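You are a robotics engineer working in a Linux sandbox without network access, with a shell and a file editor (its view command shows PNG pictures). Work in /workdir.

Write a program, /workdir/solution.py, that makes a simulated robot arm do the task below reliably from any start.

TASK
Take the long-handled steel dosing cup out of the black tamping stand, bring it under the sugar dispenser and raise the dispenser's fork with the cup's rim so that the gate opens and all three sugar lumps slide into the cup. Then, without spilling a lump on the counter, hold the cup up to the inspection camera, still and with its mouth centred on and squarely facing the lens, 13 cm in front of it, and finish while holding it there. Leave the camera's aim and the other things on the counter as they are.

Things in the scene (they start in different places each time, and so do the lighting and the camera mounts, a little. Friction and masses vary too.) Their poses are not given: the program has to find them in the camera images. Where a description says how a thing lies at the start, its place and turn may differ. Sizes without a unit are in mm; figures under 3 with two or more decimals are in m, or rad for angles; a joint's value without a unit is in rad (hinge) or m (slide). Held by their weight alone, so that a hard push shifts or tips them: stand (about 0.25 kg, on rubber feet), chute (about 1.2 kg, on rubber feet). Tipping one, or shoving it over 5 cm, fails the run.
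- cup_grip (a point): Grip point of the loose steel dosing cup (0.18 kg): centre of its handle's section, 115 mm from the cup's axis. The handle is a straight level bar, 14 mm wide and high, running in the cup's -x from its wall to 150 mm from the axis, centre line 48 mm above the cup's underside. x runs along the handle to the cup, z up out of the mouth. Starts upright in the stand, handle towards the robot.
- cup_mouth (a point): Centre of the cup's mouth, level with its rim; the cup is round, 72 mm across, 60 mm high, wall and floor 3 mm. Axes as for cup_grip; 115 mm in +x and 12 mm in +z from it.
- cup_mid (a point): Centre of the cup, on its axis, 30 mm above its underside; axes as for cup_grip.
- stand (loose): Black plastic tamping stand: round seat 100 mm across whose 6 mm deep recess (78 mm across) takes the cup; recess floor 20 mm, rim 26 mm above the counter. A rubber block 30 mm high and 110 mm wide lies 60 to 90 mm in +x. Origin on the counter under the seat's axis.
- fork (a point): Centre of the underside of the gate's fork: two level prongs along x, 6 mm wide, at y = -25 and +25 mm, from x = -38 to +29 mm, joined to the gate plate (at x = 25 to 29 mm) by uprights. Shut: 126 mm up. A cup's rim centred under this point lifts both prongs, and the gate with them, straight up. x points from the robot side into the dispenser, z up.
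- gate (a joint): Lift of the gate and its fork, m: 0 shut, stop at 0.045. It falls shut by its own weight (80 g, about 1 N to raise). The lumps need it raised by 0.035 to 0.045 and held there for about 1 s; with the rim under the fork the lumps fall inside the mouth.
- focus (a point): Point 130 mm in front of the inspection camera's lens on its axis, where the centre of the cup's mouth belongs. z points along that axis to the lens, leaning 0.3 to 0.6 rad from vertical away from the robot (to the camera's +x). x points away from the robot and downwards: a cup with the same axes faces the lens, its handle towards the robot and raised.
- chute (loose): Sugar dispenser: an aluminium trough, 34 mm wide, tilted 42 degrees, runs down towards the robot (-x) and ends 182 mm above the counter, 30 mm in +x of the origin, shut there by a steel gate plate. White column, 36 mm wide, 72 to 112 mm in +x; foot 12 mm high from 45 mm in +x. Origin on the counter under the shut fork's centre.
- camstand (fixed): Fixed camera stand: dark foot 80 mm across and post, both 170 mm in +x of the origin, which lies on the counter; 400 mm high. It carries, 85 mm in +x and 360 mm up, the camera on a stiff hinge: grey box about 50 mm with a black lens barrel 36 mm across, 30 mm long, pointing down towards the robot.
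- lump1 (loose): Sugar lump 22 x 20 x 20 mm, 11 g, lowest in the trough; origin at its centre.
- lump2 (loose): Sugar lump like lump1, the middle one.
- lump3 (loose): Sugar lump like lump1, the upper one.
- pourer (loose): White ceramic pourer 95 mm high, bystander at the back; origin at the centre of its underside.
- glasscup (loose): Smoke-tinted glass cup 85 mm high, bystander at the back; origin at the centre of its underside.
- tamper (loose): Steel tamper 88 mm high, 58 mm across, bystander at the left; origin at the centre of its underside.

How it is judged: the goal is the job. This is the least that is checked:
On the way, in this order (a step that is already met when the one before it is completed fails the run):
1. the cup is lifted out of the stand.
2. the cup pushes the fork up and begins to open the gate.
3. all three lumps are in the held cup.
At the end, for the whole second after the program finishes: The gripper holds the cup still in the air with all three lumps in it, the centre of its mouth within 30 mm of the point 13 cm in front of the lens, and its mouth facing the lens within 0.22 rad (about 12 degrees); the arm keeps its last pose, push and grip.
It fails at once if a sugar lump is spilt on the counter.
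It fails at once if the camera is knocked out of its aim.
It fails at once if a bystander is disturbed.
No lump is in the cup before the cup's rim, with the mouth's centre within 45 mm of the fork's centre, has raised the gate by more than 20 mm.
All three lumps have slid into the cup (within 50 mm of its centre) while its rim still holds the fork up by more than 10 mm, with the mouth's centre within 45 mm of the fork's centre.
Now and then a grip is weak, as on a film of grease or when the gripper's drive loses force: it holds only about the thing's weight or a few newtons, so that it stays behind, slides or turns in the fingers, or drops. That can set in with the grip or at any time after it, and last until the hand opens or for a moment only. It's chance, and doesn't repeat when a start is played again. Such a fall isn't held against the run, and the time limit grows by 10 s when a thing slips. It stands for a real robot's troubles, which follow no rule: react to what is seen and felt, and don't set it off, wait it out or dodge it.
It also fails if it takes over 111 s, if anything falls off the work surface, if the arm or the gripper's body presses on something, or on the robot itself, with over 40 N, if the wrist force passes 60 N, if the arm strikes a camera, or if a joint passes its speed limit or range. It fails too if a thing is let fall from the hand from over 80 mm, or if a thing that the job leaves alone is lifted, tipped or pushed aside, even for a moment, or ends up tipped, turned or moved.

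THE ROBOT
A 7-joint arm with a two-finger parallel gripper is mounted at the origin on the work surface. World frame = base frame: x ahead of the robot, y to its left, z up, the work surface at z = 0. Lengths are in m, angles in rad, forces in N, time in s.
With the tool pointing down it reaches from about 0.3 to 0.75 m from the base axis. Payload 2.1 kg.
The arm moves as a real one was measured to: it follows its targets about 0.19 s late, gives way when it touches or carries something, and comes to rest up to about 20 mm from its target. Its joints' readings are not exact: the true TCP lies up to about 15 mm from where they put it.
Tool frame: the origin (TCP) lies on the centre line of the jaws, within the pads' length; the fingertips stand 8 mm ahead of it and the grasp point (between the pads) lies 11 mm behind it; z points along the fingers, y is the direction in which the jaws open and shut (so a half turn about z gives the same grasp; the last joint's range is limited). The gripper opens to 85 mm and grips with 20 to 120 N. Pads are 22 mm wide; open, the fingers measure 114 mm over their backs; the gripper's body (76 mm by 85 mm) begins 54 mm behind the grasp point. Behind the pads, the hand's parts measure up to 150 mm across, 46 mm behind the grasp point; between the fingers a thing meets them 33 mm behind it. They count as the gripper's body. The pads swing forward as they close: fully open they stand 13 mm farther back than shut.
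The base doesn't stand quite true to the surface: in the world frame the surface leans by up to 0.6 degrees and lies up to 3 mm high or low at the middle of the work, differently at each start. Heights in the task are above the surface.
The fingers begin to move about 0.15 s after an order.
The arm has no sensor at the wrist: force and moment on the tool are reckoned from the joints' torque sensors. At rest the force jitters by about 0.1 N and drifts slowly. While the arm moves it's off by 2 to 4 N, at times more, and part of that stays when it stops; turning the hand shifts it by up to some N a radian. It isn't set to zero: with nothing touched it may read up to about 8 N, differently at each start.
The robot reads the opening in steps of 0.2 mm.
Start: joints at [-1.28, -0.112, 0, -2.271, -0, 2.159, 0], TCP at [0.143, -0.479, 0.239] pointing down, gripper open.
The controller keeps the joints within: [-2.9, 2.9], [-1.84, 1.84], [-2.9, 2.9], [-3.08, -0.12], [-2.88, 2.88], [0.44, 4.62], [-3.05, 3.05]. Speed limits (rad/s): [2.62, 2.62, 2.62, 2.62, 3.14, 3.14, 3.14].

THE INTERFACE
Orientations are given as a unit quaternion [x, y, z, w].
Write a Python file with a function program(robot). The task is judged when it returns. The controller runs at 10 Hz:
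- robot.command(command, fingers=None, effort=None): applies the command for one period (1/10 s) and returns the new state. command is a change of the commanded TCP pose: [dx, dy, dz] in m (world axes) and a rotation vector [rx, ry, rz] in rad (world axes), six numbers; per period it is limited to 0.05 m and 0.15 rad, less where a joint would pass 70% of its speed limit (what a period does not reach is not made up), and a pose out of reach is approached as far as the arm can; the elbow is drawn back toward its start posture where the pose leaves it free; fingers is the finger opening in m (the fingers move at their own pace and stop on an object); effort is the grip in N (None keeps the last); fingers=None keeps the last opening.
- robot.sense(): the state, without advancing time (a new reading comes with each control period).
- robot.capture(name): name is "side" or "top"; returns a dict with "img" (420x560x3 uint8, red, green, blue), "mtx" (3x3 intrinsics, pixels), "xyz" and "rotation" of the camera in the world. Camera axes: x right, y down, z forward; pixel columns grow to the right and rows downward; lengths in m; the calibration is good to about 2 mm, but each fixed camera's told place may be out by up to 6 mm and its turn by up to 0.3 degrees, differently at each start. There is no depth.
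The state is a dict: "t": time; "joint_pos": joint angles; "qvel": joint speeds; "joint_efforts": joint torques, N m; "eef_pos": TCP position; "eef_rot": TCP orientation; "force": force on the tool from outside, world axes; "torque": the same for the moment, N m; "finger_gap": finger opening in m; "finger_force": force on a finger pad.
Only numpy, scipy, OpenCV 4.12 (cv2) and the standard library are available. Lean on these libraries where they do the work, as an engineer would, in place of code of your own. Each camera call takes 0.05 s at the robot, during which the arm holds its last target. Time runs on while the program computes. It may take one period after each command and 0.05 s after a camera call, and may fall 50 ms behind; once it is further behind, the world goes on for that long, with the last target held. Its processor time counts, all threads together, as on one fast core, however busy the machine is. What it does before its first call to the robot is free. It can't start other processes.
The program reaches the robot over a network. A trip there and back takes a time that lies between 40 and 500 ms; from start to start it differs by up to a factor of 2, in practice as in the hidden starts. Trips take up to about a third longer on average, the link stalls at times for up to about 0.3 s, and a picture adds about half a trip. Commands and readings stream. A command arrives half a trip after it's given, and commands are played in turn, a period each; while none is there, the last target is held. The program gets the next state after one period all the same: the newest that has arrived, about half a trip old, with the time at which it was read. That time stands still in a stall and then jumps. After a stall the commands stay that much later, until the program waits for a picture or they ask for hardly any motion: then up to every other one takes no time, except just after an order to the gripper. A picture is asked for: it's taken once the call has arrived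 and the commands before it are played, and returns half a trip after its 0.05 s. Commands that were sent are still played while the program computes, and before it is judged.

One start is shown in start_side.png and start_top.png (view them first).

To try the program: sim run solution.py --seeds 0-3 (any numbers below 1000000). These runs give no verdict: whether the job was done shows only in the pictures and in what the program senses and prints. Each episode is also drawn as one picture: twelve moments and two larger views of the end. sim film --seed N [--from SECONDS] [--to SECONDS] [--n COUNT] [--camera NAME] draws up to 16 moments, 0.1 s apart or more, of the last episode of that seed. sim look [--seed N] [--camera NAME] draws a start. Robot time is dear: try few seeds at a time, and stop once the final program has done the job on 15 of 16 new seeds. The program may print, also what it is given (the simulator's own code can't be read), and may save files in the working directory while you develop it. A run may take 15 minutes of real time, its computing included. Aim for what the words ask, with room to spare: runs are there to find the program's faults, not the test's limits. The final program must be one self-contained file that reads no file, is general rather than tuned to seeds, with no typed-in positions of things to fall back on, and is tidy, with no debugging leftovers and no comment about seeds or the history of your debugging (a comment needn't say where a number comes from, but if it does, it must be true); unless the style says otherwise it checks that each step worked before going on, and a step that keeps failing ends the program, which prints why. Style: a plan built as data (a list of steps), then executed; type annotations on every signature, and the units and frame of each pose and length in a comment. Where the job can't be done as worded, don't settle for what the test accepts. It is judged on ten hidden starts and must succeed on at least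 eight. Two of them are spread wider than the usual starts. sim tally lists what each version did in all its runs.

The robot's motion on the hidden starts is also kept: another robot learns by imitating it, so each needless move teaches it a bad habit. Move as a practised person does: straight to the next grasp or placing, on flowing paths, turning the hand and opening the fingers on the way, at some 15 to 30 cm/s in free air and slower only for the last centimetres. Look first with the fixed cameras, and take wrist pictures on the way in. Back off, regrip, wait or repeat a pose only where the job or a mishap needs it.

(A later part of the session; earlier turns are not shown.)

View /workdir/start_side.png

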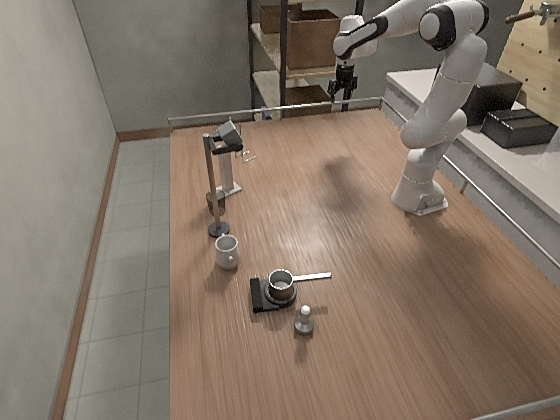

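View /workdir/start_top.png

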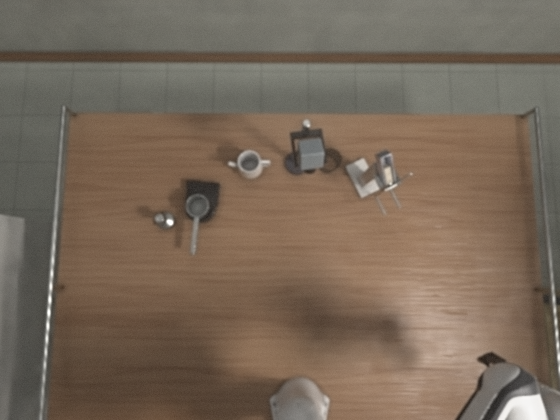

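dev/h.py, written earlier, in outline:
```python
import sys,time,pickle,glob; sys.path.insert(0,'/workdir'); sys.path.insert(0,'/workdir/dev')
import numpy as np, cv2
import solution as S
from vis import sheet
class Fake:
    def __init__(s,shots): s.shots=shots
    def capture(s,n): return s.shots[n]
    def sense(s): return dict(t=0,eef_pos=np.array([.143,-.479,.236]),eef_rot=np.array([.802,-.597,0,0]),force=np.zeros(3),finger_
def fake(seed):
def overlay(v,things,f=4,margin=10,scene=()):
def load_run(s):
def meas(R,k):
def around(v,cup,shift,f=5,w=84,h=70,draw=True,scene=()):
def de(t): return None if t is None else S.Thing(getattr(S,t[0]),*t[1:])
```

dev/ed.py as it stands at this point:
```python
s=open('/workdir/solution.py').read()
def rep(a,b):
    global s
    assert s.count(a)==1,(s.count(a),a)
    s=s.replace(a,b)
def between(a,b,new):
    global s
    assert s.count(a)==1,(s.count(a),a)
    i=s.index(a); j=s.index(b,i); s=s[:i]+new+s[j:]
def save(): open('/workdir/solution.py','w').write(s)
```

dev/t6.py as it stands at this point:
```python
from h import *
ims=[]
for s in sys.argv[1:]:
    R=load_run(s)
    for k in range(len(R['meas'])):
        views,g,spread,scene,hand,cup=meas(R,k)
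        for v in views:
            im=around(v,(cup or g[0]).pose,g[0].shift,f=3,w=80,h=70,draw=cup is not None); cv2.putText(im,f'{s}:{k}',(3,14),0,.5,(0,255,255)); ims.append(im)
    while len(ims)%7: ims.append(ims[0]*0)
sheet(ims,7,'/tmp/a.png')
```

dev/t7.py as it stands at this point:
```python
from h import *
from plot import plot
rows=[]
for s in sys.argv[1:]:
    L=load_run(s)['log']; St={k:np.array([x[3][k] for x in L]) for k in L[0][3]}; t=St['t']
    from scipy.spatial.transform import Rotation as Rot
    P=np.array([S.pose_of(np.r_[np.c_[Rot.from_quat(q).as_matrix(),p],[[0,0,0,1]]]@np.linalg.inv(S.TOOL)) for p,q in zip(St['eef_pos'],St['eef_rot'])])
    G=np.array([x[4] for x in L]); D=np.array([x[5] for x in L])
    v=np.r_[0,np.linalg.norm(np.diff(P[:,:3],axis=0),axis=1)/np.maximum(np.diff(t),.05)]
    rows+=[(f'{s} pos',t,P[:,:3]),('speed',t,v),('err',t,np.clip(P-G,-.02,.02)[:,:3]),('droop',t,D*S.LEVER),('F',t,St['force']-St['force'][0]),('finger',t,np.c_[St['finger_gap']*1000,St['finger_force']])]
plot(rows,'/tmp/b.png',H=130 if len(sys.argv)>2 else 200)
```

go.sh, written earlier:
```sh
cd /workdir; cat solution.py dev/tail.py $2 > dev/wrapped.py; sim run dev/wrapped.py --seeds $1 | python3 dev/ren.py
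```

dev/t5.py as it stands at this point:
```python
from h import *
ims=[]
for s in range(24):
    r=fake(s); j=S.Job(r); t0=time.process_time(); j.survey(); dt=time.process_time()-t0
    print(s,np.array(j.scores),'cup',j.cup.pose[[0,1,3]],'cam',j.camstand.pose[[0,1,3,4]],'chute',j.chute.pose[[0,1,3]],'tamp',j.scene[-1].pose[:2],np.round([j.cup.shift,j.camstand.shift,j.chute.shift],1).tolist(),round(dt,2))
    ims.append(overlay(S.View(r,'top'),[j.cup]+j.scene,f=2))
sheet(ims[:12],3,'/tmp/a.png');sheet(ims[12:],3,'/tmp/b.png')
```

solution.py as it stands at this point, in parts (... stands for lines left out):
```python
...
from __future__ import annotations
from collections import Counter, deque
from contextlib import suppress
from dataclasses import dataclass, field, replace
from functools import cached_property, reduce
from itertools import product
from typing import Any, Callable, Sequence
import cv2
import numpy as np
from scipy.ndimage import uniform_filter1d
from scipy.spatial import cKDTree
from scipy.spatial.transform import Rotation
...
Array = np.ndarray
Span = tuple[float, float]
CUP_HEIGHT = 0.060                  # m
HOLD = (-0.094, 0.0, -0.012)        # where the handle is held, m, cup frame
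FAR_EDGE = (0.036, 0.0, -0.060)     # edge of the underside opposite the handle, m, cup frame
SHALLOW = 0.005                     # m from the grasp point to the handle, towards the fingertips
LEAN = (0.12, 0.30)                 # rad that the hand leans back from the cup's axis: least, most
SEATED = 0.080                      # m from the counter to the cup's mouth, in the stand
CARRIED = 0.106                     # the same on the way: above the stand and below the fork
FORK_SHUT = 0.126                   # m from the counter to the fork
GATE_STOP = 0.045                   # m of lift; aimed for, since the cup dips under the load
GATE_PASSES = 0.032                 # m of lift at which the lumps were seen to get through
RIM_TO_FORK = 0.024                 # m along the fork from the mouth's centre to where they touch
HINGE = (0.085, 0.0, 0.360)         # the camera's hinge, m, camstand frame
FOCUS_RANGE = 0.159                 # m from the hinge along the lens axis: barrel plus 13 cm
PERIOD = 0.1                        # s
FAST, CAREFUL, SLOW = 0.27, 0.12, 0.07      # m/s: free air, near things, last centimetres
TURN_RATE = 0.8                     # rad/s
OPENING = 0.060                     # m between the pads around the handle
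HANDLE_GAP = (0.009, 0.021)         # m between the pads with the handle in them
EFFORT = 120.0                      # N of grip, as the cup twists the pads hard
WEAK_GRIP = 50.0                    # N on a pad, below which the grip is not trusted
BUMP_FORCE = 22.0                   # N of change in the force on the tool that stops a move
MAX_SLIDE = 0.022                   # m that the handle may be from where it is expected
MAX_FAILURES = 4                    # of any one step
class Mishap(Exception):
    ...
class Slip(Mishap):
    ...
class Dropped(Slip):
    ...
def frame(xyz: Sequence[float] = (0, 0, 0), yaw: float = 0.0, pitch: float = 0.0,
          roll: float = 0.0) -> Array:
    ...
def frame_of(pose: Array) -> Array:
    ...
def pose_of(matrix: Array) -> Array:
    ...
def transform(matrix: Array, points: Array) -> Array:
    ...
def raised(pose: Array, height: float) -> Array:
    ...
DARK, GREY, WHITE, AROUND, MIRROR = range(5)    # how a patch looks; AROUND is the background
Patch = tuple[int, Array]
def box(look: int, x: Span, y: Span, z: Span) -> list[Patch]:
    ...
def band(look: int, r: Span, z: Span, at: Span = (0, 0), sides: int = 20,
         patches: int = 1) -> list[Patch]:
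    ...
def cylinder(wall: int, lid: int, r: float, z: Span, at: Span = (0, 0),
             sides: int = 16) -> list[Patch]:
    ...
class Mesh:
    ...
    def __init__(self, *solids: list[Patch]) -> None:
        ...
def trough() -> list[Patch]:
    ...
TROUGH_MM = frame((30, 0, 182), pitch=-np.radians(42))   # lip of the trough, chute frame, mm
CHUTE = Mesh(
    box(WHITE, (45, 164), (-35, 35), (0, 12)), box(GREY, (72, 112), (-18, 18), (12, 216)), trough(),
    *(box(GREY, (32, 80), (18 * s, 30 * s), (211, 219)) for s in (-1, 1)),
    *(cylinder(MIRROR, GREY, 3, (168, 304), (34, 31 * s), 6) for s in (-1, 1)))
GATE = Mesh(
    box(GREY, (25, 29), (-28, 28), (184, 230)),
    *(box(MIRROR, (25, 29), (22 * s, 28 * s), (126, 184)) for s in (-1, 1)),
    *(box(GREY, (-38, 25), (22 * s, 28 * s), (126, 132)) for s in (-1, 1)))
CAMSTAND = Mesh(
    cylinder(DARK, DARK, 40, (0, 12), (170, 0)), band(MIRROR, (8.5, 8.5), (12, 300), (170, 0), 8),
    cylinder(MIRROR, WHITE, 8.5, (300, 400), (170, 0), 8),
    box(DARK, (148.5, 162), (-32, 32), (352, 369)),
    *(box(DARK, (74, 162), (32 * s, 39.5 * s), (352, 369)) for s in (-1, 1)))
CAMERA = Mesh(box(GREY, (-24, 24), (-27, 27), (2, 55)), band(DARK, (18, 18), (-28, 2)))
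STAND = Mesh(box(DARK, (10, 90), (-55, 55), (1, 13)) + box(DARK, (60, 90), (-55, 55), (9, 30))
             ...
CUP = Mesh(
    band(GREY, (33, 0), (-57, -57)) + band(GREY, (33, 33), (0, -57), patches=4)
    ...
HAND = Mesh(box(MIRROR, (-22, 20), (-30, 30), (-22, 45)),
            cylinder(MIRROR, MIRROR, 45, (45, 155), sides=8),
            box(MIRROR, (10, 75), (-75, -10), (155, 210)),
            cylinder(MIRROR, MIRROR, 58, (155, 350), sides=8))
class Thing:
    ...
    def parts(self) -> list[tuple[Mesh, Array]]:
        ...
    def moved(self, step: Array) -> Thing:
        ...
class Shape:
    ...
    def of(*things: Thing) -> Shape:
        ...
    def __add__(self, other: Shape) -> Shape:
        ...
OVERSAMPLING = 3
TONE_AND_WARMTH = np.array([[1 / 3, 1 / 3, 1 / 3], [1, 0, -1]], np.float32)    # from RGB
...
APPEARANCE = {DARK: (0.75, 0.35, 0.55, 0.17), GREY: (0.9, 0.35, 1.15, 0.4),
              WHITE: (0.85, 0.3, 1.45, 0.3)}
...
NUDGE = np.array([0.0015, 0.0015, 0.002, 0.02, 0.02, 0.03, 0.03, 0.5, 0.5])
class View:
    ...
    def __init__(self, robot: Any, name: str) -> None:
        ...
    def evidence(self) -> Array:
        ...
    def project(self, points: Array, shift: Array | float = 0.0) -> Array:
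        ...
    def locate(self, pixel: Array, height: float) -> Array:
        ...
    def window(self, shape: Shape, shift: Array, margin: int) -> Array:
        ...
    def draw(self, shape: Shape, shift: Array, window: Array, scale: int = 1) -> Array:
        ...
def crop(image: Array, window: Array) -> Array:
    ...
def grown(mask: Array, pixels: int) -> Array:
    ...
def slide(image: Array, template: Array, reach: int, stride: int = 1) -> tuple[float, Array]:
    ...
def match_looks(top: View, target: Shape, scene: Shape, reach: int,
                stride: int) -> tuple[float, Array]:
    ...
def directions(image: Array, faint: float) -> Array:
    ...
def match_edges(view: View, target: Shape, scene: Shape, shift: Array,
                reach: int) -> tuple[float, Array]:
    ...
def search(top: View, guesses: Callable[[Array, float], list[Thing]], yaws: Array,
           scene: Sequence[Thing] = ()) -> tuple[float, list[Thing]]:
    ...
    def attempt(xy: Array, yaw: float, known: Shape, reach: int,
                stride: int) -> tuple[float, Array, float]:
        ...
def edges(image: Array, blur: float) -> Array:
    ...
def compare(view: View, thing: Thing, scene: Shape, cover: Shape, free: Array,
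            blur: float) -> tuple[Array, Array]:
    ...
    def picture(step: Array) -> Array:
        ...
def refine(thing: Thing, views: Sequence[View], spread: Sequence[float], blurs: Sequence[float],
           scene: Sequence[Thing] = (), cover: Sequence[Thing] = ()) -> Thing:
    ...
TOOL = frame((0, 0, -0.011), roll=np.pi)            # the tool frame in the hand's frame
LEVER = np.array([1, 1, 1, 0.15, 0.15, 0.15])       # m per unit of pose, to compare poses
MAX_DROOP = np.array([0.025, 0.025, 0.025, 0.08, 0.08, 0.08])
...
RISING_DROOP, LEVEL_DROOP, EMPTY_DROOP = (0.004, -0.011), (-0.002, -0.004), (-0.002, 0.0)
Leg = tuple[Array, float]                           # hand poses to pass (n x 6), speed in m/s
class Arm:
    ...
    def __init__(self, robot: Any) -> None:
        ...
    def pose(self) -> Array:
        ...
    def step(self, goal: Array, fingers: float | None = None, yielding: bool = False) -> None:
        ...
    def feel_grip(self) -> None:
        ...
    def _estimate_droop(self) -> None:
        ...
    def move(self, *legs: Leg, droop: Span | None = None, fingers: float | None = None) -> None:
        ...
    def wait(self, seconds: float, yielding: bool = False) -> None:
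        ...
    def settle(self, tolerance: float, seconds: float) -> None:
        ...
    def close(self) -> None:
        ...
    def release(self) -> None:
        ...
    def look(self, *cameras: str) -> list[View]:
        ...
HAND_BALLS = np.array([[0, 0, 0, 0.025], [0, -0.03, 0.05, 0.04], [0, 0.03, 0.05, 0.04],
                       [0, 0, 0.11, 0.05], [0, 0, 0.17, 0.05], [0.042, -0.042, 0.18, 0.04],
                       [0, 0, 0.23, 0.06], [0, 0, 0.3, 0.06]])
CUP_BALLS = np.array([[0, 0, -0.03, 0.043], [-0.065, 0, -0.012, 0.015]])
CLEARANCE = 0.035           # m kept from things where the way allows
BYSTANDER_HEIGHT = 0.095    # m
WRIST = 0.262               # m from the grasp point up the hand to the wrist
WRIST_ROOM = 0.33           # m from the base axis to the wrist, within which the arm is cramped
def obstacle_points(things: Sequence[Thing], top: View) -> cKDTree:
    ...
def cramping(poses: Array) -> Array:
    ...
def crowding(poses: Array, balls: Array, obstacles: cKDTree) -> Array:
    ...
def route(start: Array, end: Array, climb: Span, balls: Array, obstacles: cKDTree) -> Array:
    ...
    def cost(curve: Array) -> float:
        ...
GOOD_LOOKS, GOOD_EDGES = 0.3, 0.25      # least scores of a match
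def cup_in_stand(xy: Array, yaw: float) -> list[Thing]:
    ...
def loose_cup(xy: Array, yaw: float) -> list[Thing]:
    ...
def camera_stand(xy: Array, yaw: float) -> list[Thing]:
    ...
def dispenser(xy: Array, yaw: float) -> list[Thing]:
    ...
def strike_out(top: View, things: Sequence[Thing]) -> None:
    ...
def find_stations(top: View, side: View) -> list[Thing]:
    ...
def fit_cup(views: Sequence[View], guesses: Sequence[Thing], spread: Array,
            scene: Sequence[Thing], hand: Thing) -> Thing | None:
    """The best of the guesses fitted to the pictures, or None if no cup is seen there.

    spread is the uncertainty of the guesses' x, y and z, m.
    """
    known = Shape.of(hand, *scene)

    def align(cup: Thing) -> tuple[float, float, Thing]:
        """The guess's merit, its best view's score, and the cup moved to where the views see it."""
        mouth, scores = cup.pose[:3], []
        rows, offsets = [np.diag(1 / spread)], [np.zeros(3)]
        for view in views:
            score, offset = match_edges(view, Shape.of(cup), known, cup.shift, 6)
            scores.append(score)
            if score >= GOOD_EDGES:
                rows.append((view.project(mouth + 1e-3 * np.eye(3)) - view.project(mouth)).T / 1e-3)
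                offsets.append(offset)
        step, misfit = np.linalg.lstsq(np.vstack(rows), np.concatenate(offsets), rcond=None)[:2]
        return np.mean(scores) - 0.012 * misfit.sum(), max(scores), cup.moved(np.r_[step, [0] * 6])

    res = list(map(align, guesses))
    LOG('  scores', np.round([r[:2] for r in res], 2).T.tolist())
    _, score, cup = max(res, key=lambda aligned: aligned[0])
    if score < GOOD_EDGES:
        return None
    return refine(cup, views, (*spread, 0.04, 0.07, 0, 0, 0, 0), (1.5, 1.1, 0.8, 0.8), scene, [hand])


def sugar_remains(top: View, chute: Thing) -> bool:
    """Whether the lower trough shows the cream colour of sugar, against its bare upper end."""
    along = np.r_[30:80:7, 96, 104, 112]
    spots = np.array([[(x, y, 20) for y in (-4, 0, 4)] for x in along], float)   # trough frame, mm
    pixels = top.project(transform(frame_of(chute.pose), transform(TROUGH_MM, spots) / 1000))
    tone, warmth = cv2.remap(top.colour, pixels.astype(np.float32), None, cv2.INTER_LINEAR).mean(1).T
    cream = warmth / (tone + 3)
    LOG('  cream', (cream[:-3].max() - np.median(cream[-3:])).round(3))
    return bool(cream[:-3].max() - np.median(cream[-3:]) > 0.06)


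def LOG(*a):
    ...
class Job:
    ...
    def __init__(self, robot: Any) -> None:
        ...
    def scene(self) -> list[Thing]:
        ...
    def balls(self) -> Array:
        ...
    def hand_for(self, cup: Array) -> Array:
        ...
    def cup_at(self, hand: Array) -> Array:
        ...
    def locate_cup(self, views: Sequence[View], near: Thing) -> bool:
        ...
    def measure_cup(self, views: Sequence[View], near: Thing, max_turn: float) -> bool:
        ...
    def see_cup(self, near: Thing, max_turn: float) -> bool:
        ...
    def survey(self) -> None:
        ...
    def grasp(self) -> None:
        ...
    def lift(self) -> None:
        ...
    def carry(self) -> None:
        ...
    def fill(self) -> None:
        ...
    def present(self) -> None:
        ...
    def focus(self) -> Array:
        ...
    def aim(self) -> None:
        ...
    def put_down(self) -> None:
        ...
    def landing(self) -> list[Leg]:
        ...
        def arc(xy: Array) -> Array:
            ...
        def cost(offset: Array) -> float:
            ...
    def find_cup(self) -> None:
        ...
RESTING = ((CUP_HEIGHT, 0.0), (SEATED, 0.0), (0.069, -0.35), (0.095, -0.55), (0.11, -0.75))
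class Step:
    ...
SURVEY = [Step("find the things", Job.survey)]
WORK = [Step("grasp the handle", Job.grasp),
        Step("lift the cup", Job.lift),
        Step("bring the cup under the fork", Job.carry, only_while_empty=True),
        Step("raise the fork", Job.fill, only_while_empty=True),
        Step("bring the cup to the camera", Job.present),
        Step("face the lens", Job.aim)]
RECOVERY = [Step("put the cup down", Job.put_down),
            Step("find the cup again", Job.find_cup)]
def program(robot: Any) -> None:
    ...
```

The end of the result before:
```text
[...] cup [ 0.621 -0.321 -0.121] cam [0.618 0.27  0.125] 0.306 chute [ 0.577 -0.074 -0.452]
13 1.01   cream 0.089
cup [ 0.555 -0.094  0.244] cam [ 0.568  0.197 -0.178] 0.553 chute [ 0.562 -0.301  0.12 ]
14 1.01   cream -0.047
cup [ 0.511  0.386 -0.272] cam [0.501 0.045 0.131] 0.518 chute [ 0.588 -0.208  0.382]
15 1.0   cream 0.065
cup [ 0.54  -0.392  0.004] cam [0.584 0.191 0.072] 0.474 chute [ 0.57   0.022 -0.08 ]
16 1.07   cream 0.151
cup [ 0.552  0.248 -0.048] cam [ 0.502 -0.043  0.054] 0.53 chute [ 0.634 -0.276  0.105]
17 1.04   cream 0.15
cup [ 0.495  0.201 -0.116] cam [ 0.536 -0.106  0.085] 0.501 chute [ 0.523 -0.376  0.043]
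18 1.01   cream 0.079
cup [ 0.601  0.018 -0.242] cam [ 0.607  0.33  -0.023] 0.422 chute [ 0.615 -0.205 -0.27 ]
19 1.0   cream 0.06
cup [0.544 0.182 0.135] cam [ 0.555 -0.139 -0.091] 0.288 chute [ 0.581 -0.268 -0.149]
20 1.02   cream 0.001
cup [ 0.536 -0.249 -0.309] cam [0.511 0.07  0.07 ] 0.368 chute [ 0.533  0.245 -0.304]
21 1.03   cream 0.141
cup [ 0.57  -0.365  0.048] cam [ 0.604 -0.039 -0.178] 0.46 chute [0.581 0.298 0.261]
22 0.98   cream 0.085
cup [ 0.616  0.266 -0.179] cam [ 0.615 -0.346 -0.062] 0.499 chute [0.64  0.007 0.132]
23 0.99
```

```bash
cd /workdir; cat > dev/t15.py <<'E'
from h import *
S.LOG=lambda *a:None
ims=[]
for s in (0,8,11,12,14,15,19,20,18,22,16,1):
    r=fake(s); j=S.Job(r); j.survey(); v=S.View(r,'top'); chute=j.chute
    c=v.project(S.transform(S.frame_of(chute.pose),np.array([.06,0,.22]))).astype(int); w=np.array([c-[16,26],c+[16,26]])
    im=cv2.resize(S.crop(v.rgb,w),None,fx=8,fy=8,interpolation=cv2.INTER_CUBIC)[...,::-1].copy()
    sp=np.array([[a,0,20] for a in range(0,121,20)],float)
    for p in v.project(S.transform(S.frame_of(chute.pose),S.transform(S.TROUGH_MM,sp)/1000)): cv2.circle(im,((p-w[0]+.5)*8).astype(int).tolist(),1,(0,0,255),-1)
    cv2.putText(im,str(s),(3,14),0,.5,(0,255,255)); ims.append(im)
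    sp=np.array([[[a,y,20] for y in (-4,0,4)] for a in range(32,121,10)],float)
    px=v.project(S.transform(S.frame_of(chute.pose),S.transform(S.TROUGH_MM,sp)/1000)).astype(np.float32)
    col=cv2.remap(v.rgb.astype(np.float32),px,None,cv2.INTER_LINEAR).mean(1); print(s,col.mean(1).astype(int),(col[:,0]-col[:,2]).astype(int),(col[:,1]-col[:,2]).astype(int))
sheet(ims,6,'/tmp/a.png')
E
OMP_NUM_THREADS=1 python3 dev/t15.py
```

View /tmp/a.png

```text
0 [156 172 182 172 183 162 100  79  91] [22 26 28 28 28 25 16 10  8] [13 16 16 17 17 14  9  5  4]
8 [191 227 236 227 238 222 132 141 154] [13 19 21 21 20 20 10  0 -1] [ 6 12 14 14 14 14  9  3  3]
11 [179 198 218 191 194 185 128 140 153] [23 29 30 31 31 26 13  6  5] [15 19 20 20 20 17  9  5  5]
12 [137 137 151 130 150 142  93  81  86] [18 20 21 20 21 19 12  8  5] [11 12 13 13 13 12  8  5  4]
14 [132 134 140 136 137 147 111  55  49] [14 17 20 21 22 21 14  5  0] [ 6  9 12 12 12 12  8  2  0]
15 [162 146 152 152 158 162  97  60  68] [20 24 26 26 27 25 19 14 13] [11 14 15 15 15 14 10  6  5]
19 [146 143 159 151 164 152  79  63  68] [20 22 24 24 25 20 10  5  3] [12 13 14 14 14 12  5  2  1]
20 [169 184 200 183 195 181 113 108 116] [22 25 28 30 30 26 17 11 10] [11 13 15 16 16 14  8  5  5]
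18 [109 166 178 174 182 156  96  79  85] [14 22 26 26 26 21  9  0  0] [ 7 12 14 15 15 11  4  0 -1]
22 [141 138 142 142 138 138  75  70  74] [15 19 21 21 21 16  6  1  0] [ 8 11 12 12 12  9  5  2  1]
16 [139 147 166 163 174 164 101  70  71] [18 21 23 25 25 22 14  6  4] [11 13 15 15 15 13  8  3  2]
1 [132 149 162 152 170 164  96  65  70] [18 20 23 25 27 24 13  4  2] [11 12 14 15 16 15  9  4  3]
```

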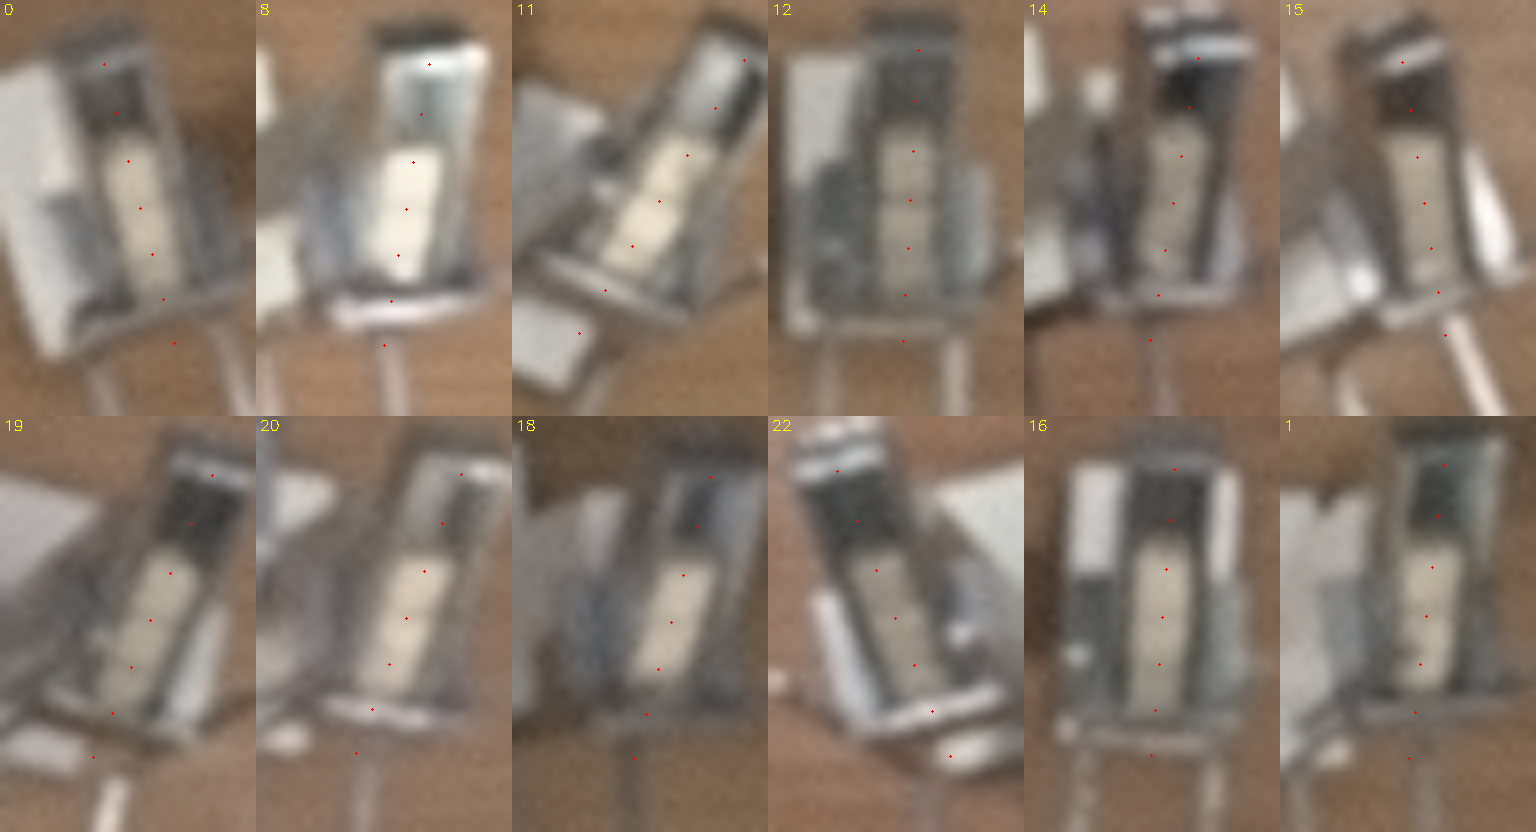

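```bash
cd /workdir; python3 - <<'E'
import sys; sys.path.insert(0,'dev')
from ed import *
between("    along = np.r_[30:80:7","def LOG(",'''    along = np.r_[32:80:7, 102, 108, 114]
    spots = np.array([[(x, y, 20) for y in (-4, 0, 4)] for x in along], float)   # trough frame, mm
    pixels = top.project(transform(frame_of(chute.pose), transform(TROUGH_MM, spots) / 1000))
    warmth = cv2.remap(top.colour, pixels.astype(np.float32), None, cv2.INTER_LINEAR)[..., 1].mean(1)
    LOG('  cream', (warmth[:-3].max() - warmth[-3:].mean()).round(1))
    return bool(warmth[:-3].max() - warmth[-3:].mean() > 7)


''')
rep("    LOG('  scores', np.round([r[:2] for r in res], 2).T.tolist())\n","    LOG('  scores', np.round([r[0] for r in res], 2).tolist(), round(max(res, key=lambda a: a[0])[1], 2))\n")
save()
E
bash dev/go.sh 8-11;  python3 dev/t6.py 8 9 10 11; python3 dev/t7.py 8 11; sim tally | tail -2
```

View /tmp/a.png

View /tmp/b.png

```text
seed 8: ran (22.97 s, 1.63 s of it while the program computed)
  peaks (forces smoothed over 0.04 s; joint_speed as a share of its limit): {'wrist_N': 5.16, 'joint_speed': 0.57}
  printed:
      cream 21.6
    cup [0.5833 0.2707 0.0467] cam [ 0.6274 -0.0677 -0.0811] 0.47 chute [ 0.5806 -0.3035  0.1358]
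    0.8 find the things done
      grasp [ 0.0002  0.0002 -0.0006  0.0115 -0.0021 -0.0072] lean 0.3 0.012077999999999998
    6.9 grasp the handle done
      scores [0.45, 0.45, 0.36, 0.27, 0.24, 0.16, 0.14, 0.12, 0.16, 0.18, 0.16] 0.46
      delta [ 0.0041  0.     -0.0029  0.0258  0.0244  0.    ] cup [0.5886 0.2751 0.1142 0.0686 0.0227 0.0168]
    8.2 lift the cup done
      scores [0.43, 0.33, 0.2, 0.29, 0.23, 0.19, 0.13, 0.15, 0.15, 0.19, 0.15] 0.45
      delta [-0.0045  0.0018  0.0056  0.0046 -0.0288  0.    ] cup [ 0.5736 -0.3029  0.1093  0.1202 -0.0251 -0.0055]
    12.1 bring the cup under the fork done
      fill err [-0.0021  0.0013 -0.0038  0.0029 -0.0003 -0.0002] 120.74830055236816
      scores [0.47, 0.46, 0.33, 0.27, 0.2, 0.19, 0.15, 0.16, 0.17, 0.17, 0.12] 0.52
      delta [ 0.0018 -0.0036 -0.0124 -0.0167  0.0561  0.    ] cup [ 0.5803 -0.3055  0.1548  0.1062  0.0558 -0.0002]
      cream -2.0
    Could not raise the fork, because the gate is not up far enough; trying again.
      fill err [ 0.0002  0.0001 -0.0025 -0.0048  0.023   0.0097] 120.83812236785889
      scores [0.5, 0.39, 0.27, 0.25, 0.18, 0.18, 0.16, 0.17, 0.14, 0.17, 0.1] 0.51
      delta [0.0005 0.0007 0.002  0.0008 0.0046 0.    ] cup [ 0.5814 -0.3029  0.1683  0.1056  0.0274  0.0094]
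      cream -0.8
    17.5 raise the fork done
    20.0 bring the cup to the camera done
      scores [0.48, 0.4, 0.2, 0.16, 0.12, 0.11, 0.13, 0.16, 0.17, 0.1, 0.07] 0.49
      delta [ 0.0011  0.0024 -0.0027  0.017   0.0286  0.    ] cup [ 0.6419 -0.0659  0.2152 -0.0596  0.4939  0.0027]
      final [ 0.0015  0.0028 -0.0031  0.0216  0.0238  0.0027]
    21.5 face the lens done
    The cup is filled and held up to the camera.
seed 9: stopped at 33.01 s: the arm or the gripper's body pressed on something with over 40 N (gripper body on gate_c1) (33.01 s, 2.88 s of it while the program computed)
  peaks (forces smoothed over 0.04 s; joint_speed as a share of its limit): {'wrist_N': 59.33, 'joint_speed': 0.5}
  printed:
      cream 17.9
    cup [ 0.5111 -0.2459  0.2206] cam [ 0.5817  0.345  -0.1852] 0.435 chute [0.6483 0.0487 0.2696]
    0.8 find the things done
      grasp [-0.0007 -0.0008  0.0015 -0.0058  0.0014  0.0073] lean 0.3 0.012077999999999998
    5.7 grasp the handle done
    Could not lift the cup, because the grip has gone weak; trying again.
    7.3 put the cup down done
      scores [0.4, 0.53, 0.35, 0.27, 0.19] 0.57
      found 0.580614586888163 [ 0.5158 -0.2401  0.07    0.2206  0.      0.    ] [ 0.5118 -0.239   0.0837  0.2162 -0.0486  0.    ]
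    9.7 find the cup again done
      grasp [-0.0001  0.0001  0.002  -0.007   0.0011  0.0057] lean 0.3 0.012077999999999998
    12.8 grasp the handle done
      scores [0.41, 0.38, 0.26, 0.23, 0.22, 0.18, 0.18, 0.16, 0.12, 0.15, 0.11] 0.42
      delta [ 0.004   0.0043 -0.0018 -0.0155  0.0084  0.    ] cup [ 0.5192 -0.2359  0.1197  0.2084  0.0011 -0.0086]
    14.1 lift the cup done
      scores [0.36, 0.31, 0.3, 0.24, 0.18, 0.14, 0.1, 0.08, 0.04, 0.05, 0.09] 0.52
      delta [-0.0063 -0.0065 -0.0031 -0.0023  0.0146  0.    ] cup [0.6382 0.0429 0.1029 0.2781 0.0136 0.0045]
    17.1 bring the cup under the fork done
      fill err [-0.0024 -0.     -0.0018  0.0021 -0.0002  0.0001] 124.38389539718628
      scores [0.12, 0.13, 0.12, 0.25, 0.24, 0.19, 0.22, 0.18, 0.14, 0.13, 0.11] 0.28
      delta [ 0.0062  0.002  -0.0433 -0.0059  0.4492  0.    ] cup [0.652  0.0509 0.1259 0.2743 0.449  0.0001]
    Could not raise the fork, because the cup has moved in the fingers; trying again.
      scores [0.09, 0.03, 0.19, 0.23, 0.28, 0.17, 0.09, 0.12, 0.16, 0.13, 0.14] 0.44
      delta [-0.0237 -0.0117 -0.0448  0.0219  0.5775  0.    ] cup [ 0.6296  0.0391  0.0826  0.2951  1.0265 -0.0001]
    25.5 put the cup down done
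      scores [0.33, 0.31, 0.17, 0.13, 0.09] 0.5
      found 0.5167384071955605 [0.7661 0.1831 0.07   1.3451 0.     0.    ] [ 0.7733  0.1858  0.0627  1.4133 -0.0227  0.    ]
    28.0 find the cup again done
    Could not grasp the handle, because the hand ran into something; trying again.
    Could not grasp the handle, because the hand ran into something; trying again.
            droop=EMPTY_DROOP, fingers=OPENING)
                      ^^^^^^^^^^^^^^^^^^^^^^^^^^^^^^^^^^^
      File "/workdir/dev/wrapped.py", line 529, in move
        self.step(pose, None if tick else fingers, yielding=tick < len(self.sent))
        ~~~~~~~~~^^^^^^^^^^^^^^^^^^^^^^^^^^^^^^^^^^^^^^^^^^^^^^^^^^^^^^^^^^^^^^^^^
      File "/workdir/dev/wrapped.py", line 487, in step
        self.state = self.robot.command(np.r_[after[:3, 3] - before[:3, 3], turn], fingers,
                     ~~~~~~~~~~~~~~~~~~^^^^^^^^^^^^^^^^^^^^^^^^^^^^^^^^^^^^^^^^^^^^^^^^^^^^
                                        None if fingers is None else EFFORT)
                                        ^^^^^^^^^^^^^^^^^^^^^^^^^^^^^^^^^^^^
      File "/workdir/dev/wrapped.py", line 1001, in command
        st=s.r.command(c,fingers,effort); a=s.job.arm
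    Over: ended
    
seed 10: ran (19.54 s, 1.53 s of it while the program computed)
  peaks (forces smoothed over 0.04 s; joint_speed as a share of its limit): {'wrist_N': 3.24, 'joint_speed': 0.4}
  printed:
      cream 25.5
    cup [ 0.6205 -0.2984 -0.3092] cam [ 0.6666  0.2503 -0.0587] 0.56 chute [ 0.6302 -0.0196 -0.0602]
    1.1 find the things done
      grasp [-0.0017 -0.0003  0.0005 -0.0065  0.0068  0.0032] lean 0.3 0.012077999999999998
    5.9 grasp the handle done
      scores [0.31, 0.21, 0.19, 0.16, 0.15, 0.15, 0.15, 0.16, 0.17, 0.17, 0.13] 0.33
      delta [ 0.0053  0.0067 -0.0052  0.0169  0.0139  0.    ] cup [ 0.6283 -0.2938  0.1143 -0.3028  0.0017  0.0029]
    7.3 lift the cup done
      scores [0.41, 0.25, 0.29, 0.22, 0.16, 0.16, 0.13, 0.07, 0.07, 0.05, 0.09] 0.46
      delta [ 0.0017 -0.0079  0.0042 -0.02   -0.0163  0.    ] cup [ 0.6283 -0.0265  0.1026 -0.0733  0.0086  0.0055]
    10.3 bring the cup under the fork done
      fill err [-0.0037 -0.0007 -0.0015 -0.0023  0.0002 -0.0026] 130.33148288726807
      scores [0.39, 0.41, 0.26, 0.26, 0.2, 0.17, 0.17, 0.16, 0.09, 0.09, 0.04] 0.49
      delta [-0.0003  0.0005 -0.0086 -0.0089  0.1182  0.    ] cup [ 0.6261 -0.0202  0.1609 -0.0852  0.1183 -0.0025]
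      cream 3.6
    13.8 raise the fork done
    16.3 bring the cup to the camera done
      scores [0.6, 0.47, 0.28, 0.11, 0.11, 0.09, 0.11, 0.14, 0.09, 0.05, 0.07] 0.61
      delta [ 0.0039  0.0035 -0.0041  0.001   0.0064  0.    ] cup [ 0.6721  0.254   0.2207 -0.0537  0.5642  0.0012]
      final [ 0.005   0.0037 -0.0046  0.005   0.004   0.0012]
    18.0 face the lens done
    The cup is filled and held up to the camera.
seed 11: ran (21.29 s, 1.53 s of it while the program computed)
  peaks (forces smoothed over 0.04 s; joint_speed as a share of its limit): {'wrist_N': 3.45, 'joint_speed': 0.44}
  printed:
      cream 25.5
    cup [ 0.4562  0.2164 -0.1727] cam [ 0.458  -0.0546  0.005 ] 0.38 chute [ 0.6365 -0.2275 -0.4473]
    0.7 find the things done
      grasp [ 0.001  -0.0004  0.0015  0.009  -0.0035 -0.0091] lean 0.3 0.011087999999999999
    6.6 grasp the handle done
      scores [0.44, 0.42, 0.3, 0.23, 0.18, 0.1, 0.16, 0.13, 0.12, 0.1, 0.18] 0.44
      delta [ 0.0033  0.0016  0.0053  0.0499 -0.0279  0.    ] cup [ 0.4571  0.2215  0.1206 -0.1283 -0.0212  0.0221]
    7.8 lift the cup done
      scores [0.34, 0.3, 0.3, 0.27, 0.22, 0.16, 0.16, 0.12, 0.12, 0.21, 0.22] 0.42
      delta [-0.0058 -0.0014 -0.0127 -0.0299  0.072   0.    ] cup [ 0.6322 -0.2268  0.0893 -0.3871  0.059   0.0093]
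    11.3 bring the cup under the fork done
      fill err [ 0.0004 -0.0001 -0.0057 -0.0054 -0.0001  0.0013] 127.98398494720459
      scores [0.44, 0.34, 0.21, 0.22, 0.18, 0.12, 0.12, 0.17, 0.16, 0.14, 0.16] 0.45
      delta [-0.0023  0.0003 -0.0043 -0.0003  0.0226  0.    ] cup [ 0.6343 -0.2277  0.1611 -0.3924  0.0225  0.0012]
      cream -0.5
    14.4 raise the fork done
    16.8 bring the cup to the camera done
      scores [0.52, 0.46, 0.29, 0.22, 0.17, 0.15, 0.12, 0.11, 0.12, 0.14, 0.11] 0.55
      delta [ 0.003   0.0061 -0.0074  0.0062  0.0134  0.    ] cup [ 0.4898 -0.0479  0.2007  0.0084  0.3938  0.0043]
      final [ 0.0058  0.0066 -0.0117  0.0034  0.0134  0.0043]
    Could not face the lens, because the mouth is off the lens's axis; trying again.
      scores [0.51, 0.4, 0.24, 0.22, 0.14, 0.13, 0.13, 0.12, 0.07, 0.09, 0.1] 0.52
      delta [-0.0023 -0.0051 -0.0008  0.0098  0.0017  0.    ] cup [ 0.485  -0.0573  0.2097  0.0168  0.3873  0.0015]
      final [ 0.001  -0.0028 -0.0027  0.0118  0.0068  0.0015]
    19.8 face the lens done
    The cup is filled and held up to the camera.
seed 8 drawn, picture: /workdir/pics/film_39_8.png
seed 9 drawn, picture: /workdir/pics/film_39_9.png
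seed 10 drawn, picture: /workdir/pics/film_39_10.png
seed 11 drawn, picture: /workdir/pics/film_39_11.png
4 run
version 9, dev/wrapped.py: 4 runs, on seeds 8-11; peak wrist force 59 N, highest fall 61 mm, largest shift of a thing to be left alone 12 mm
The program as it stands hasn't run.
```

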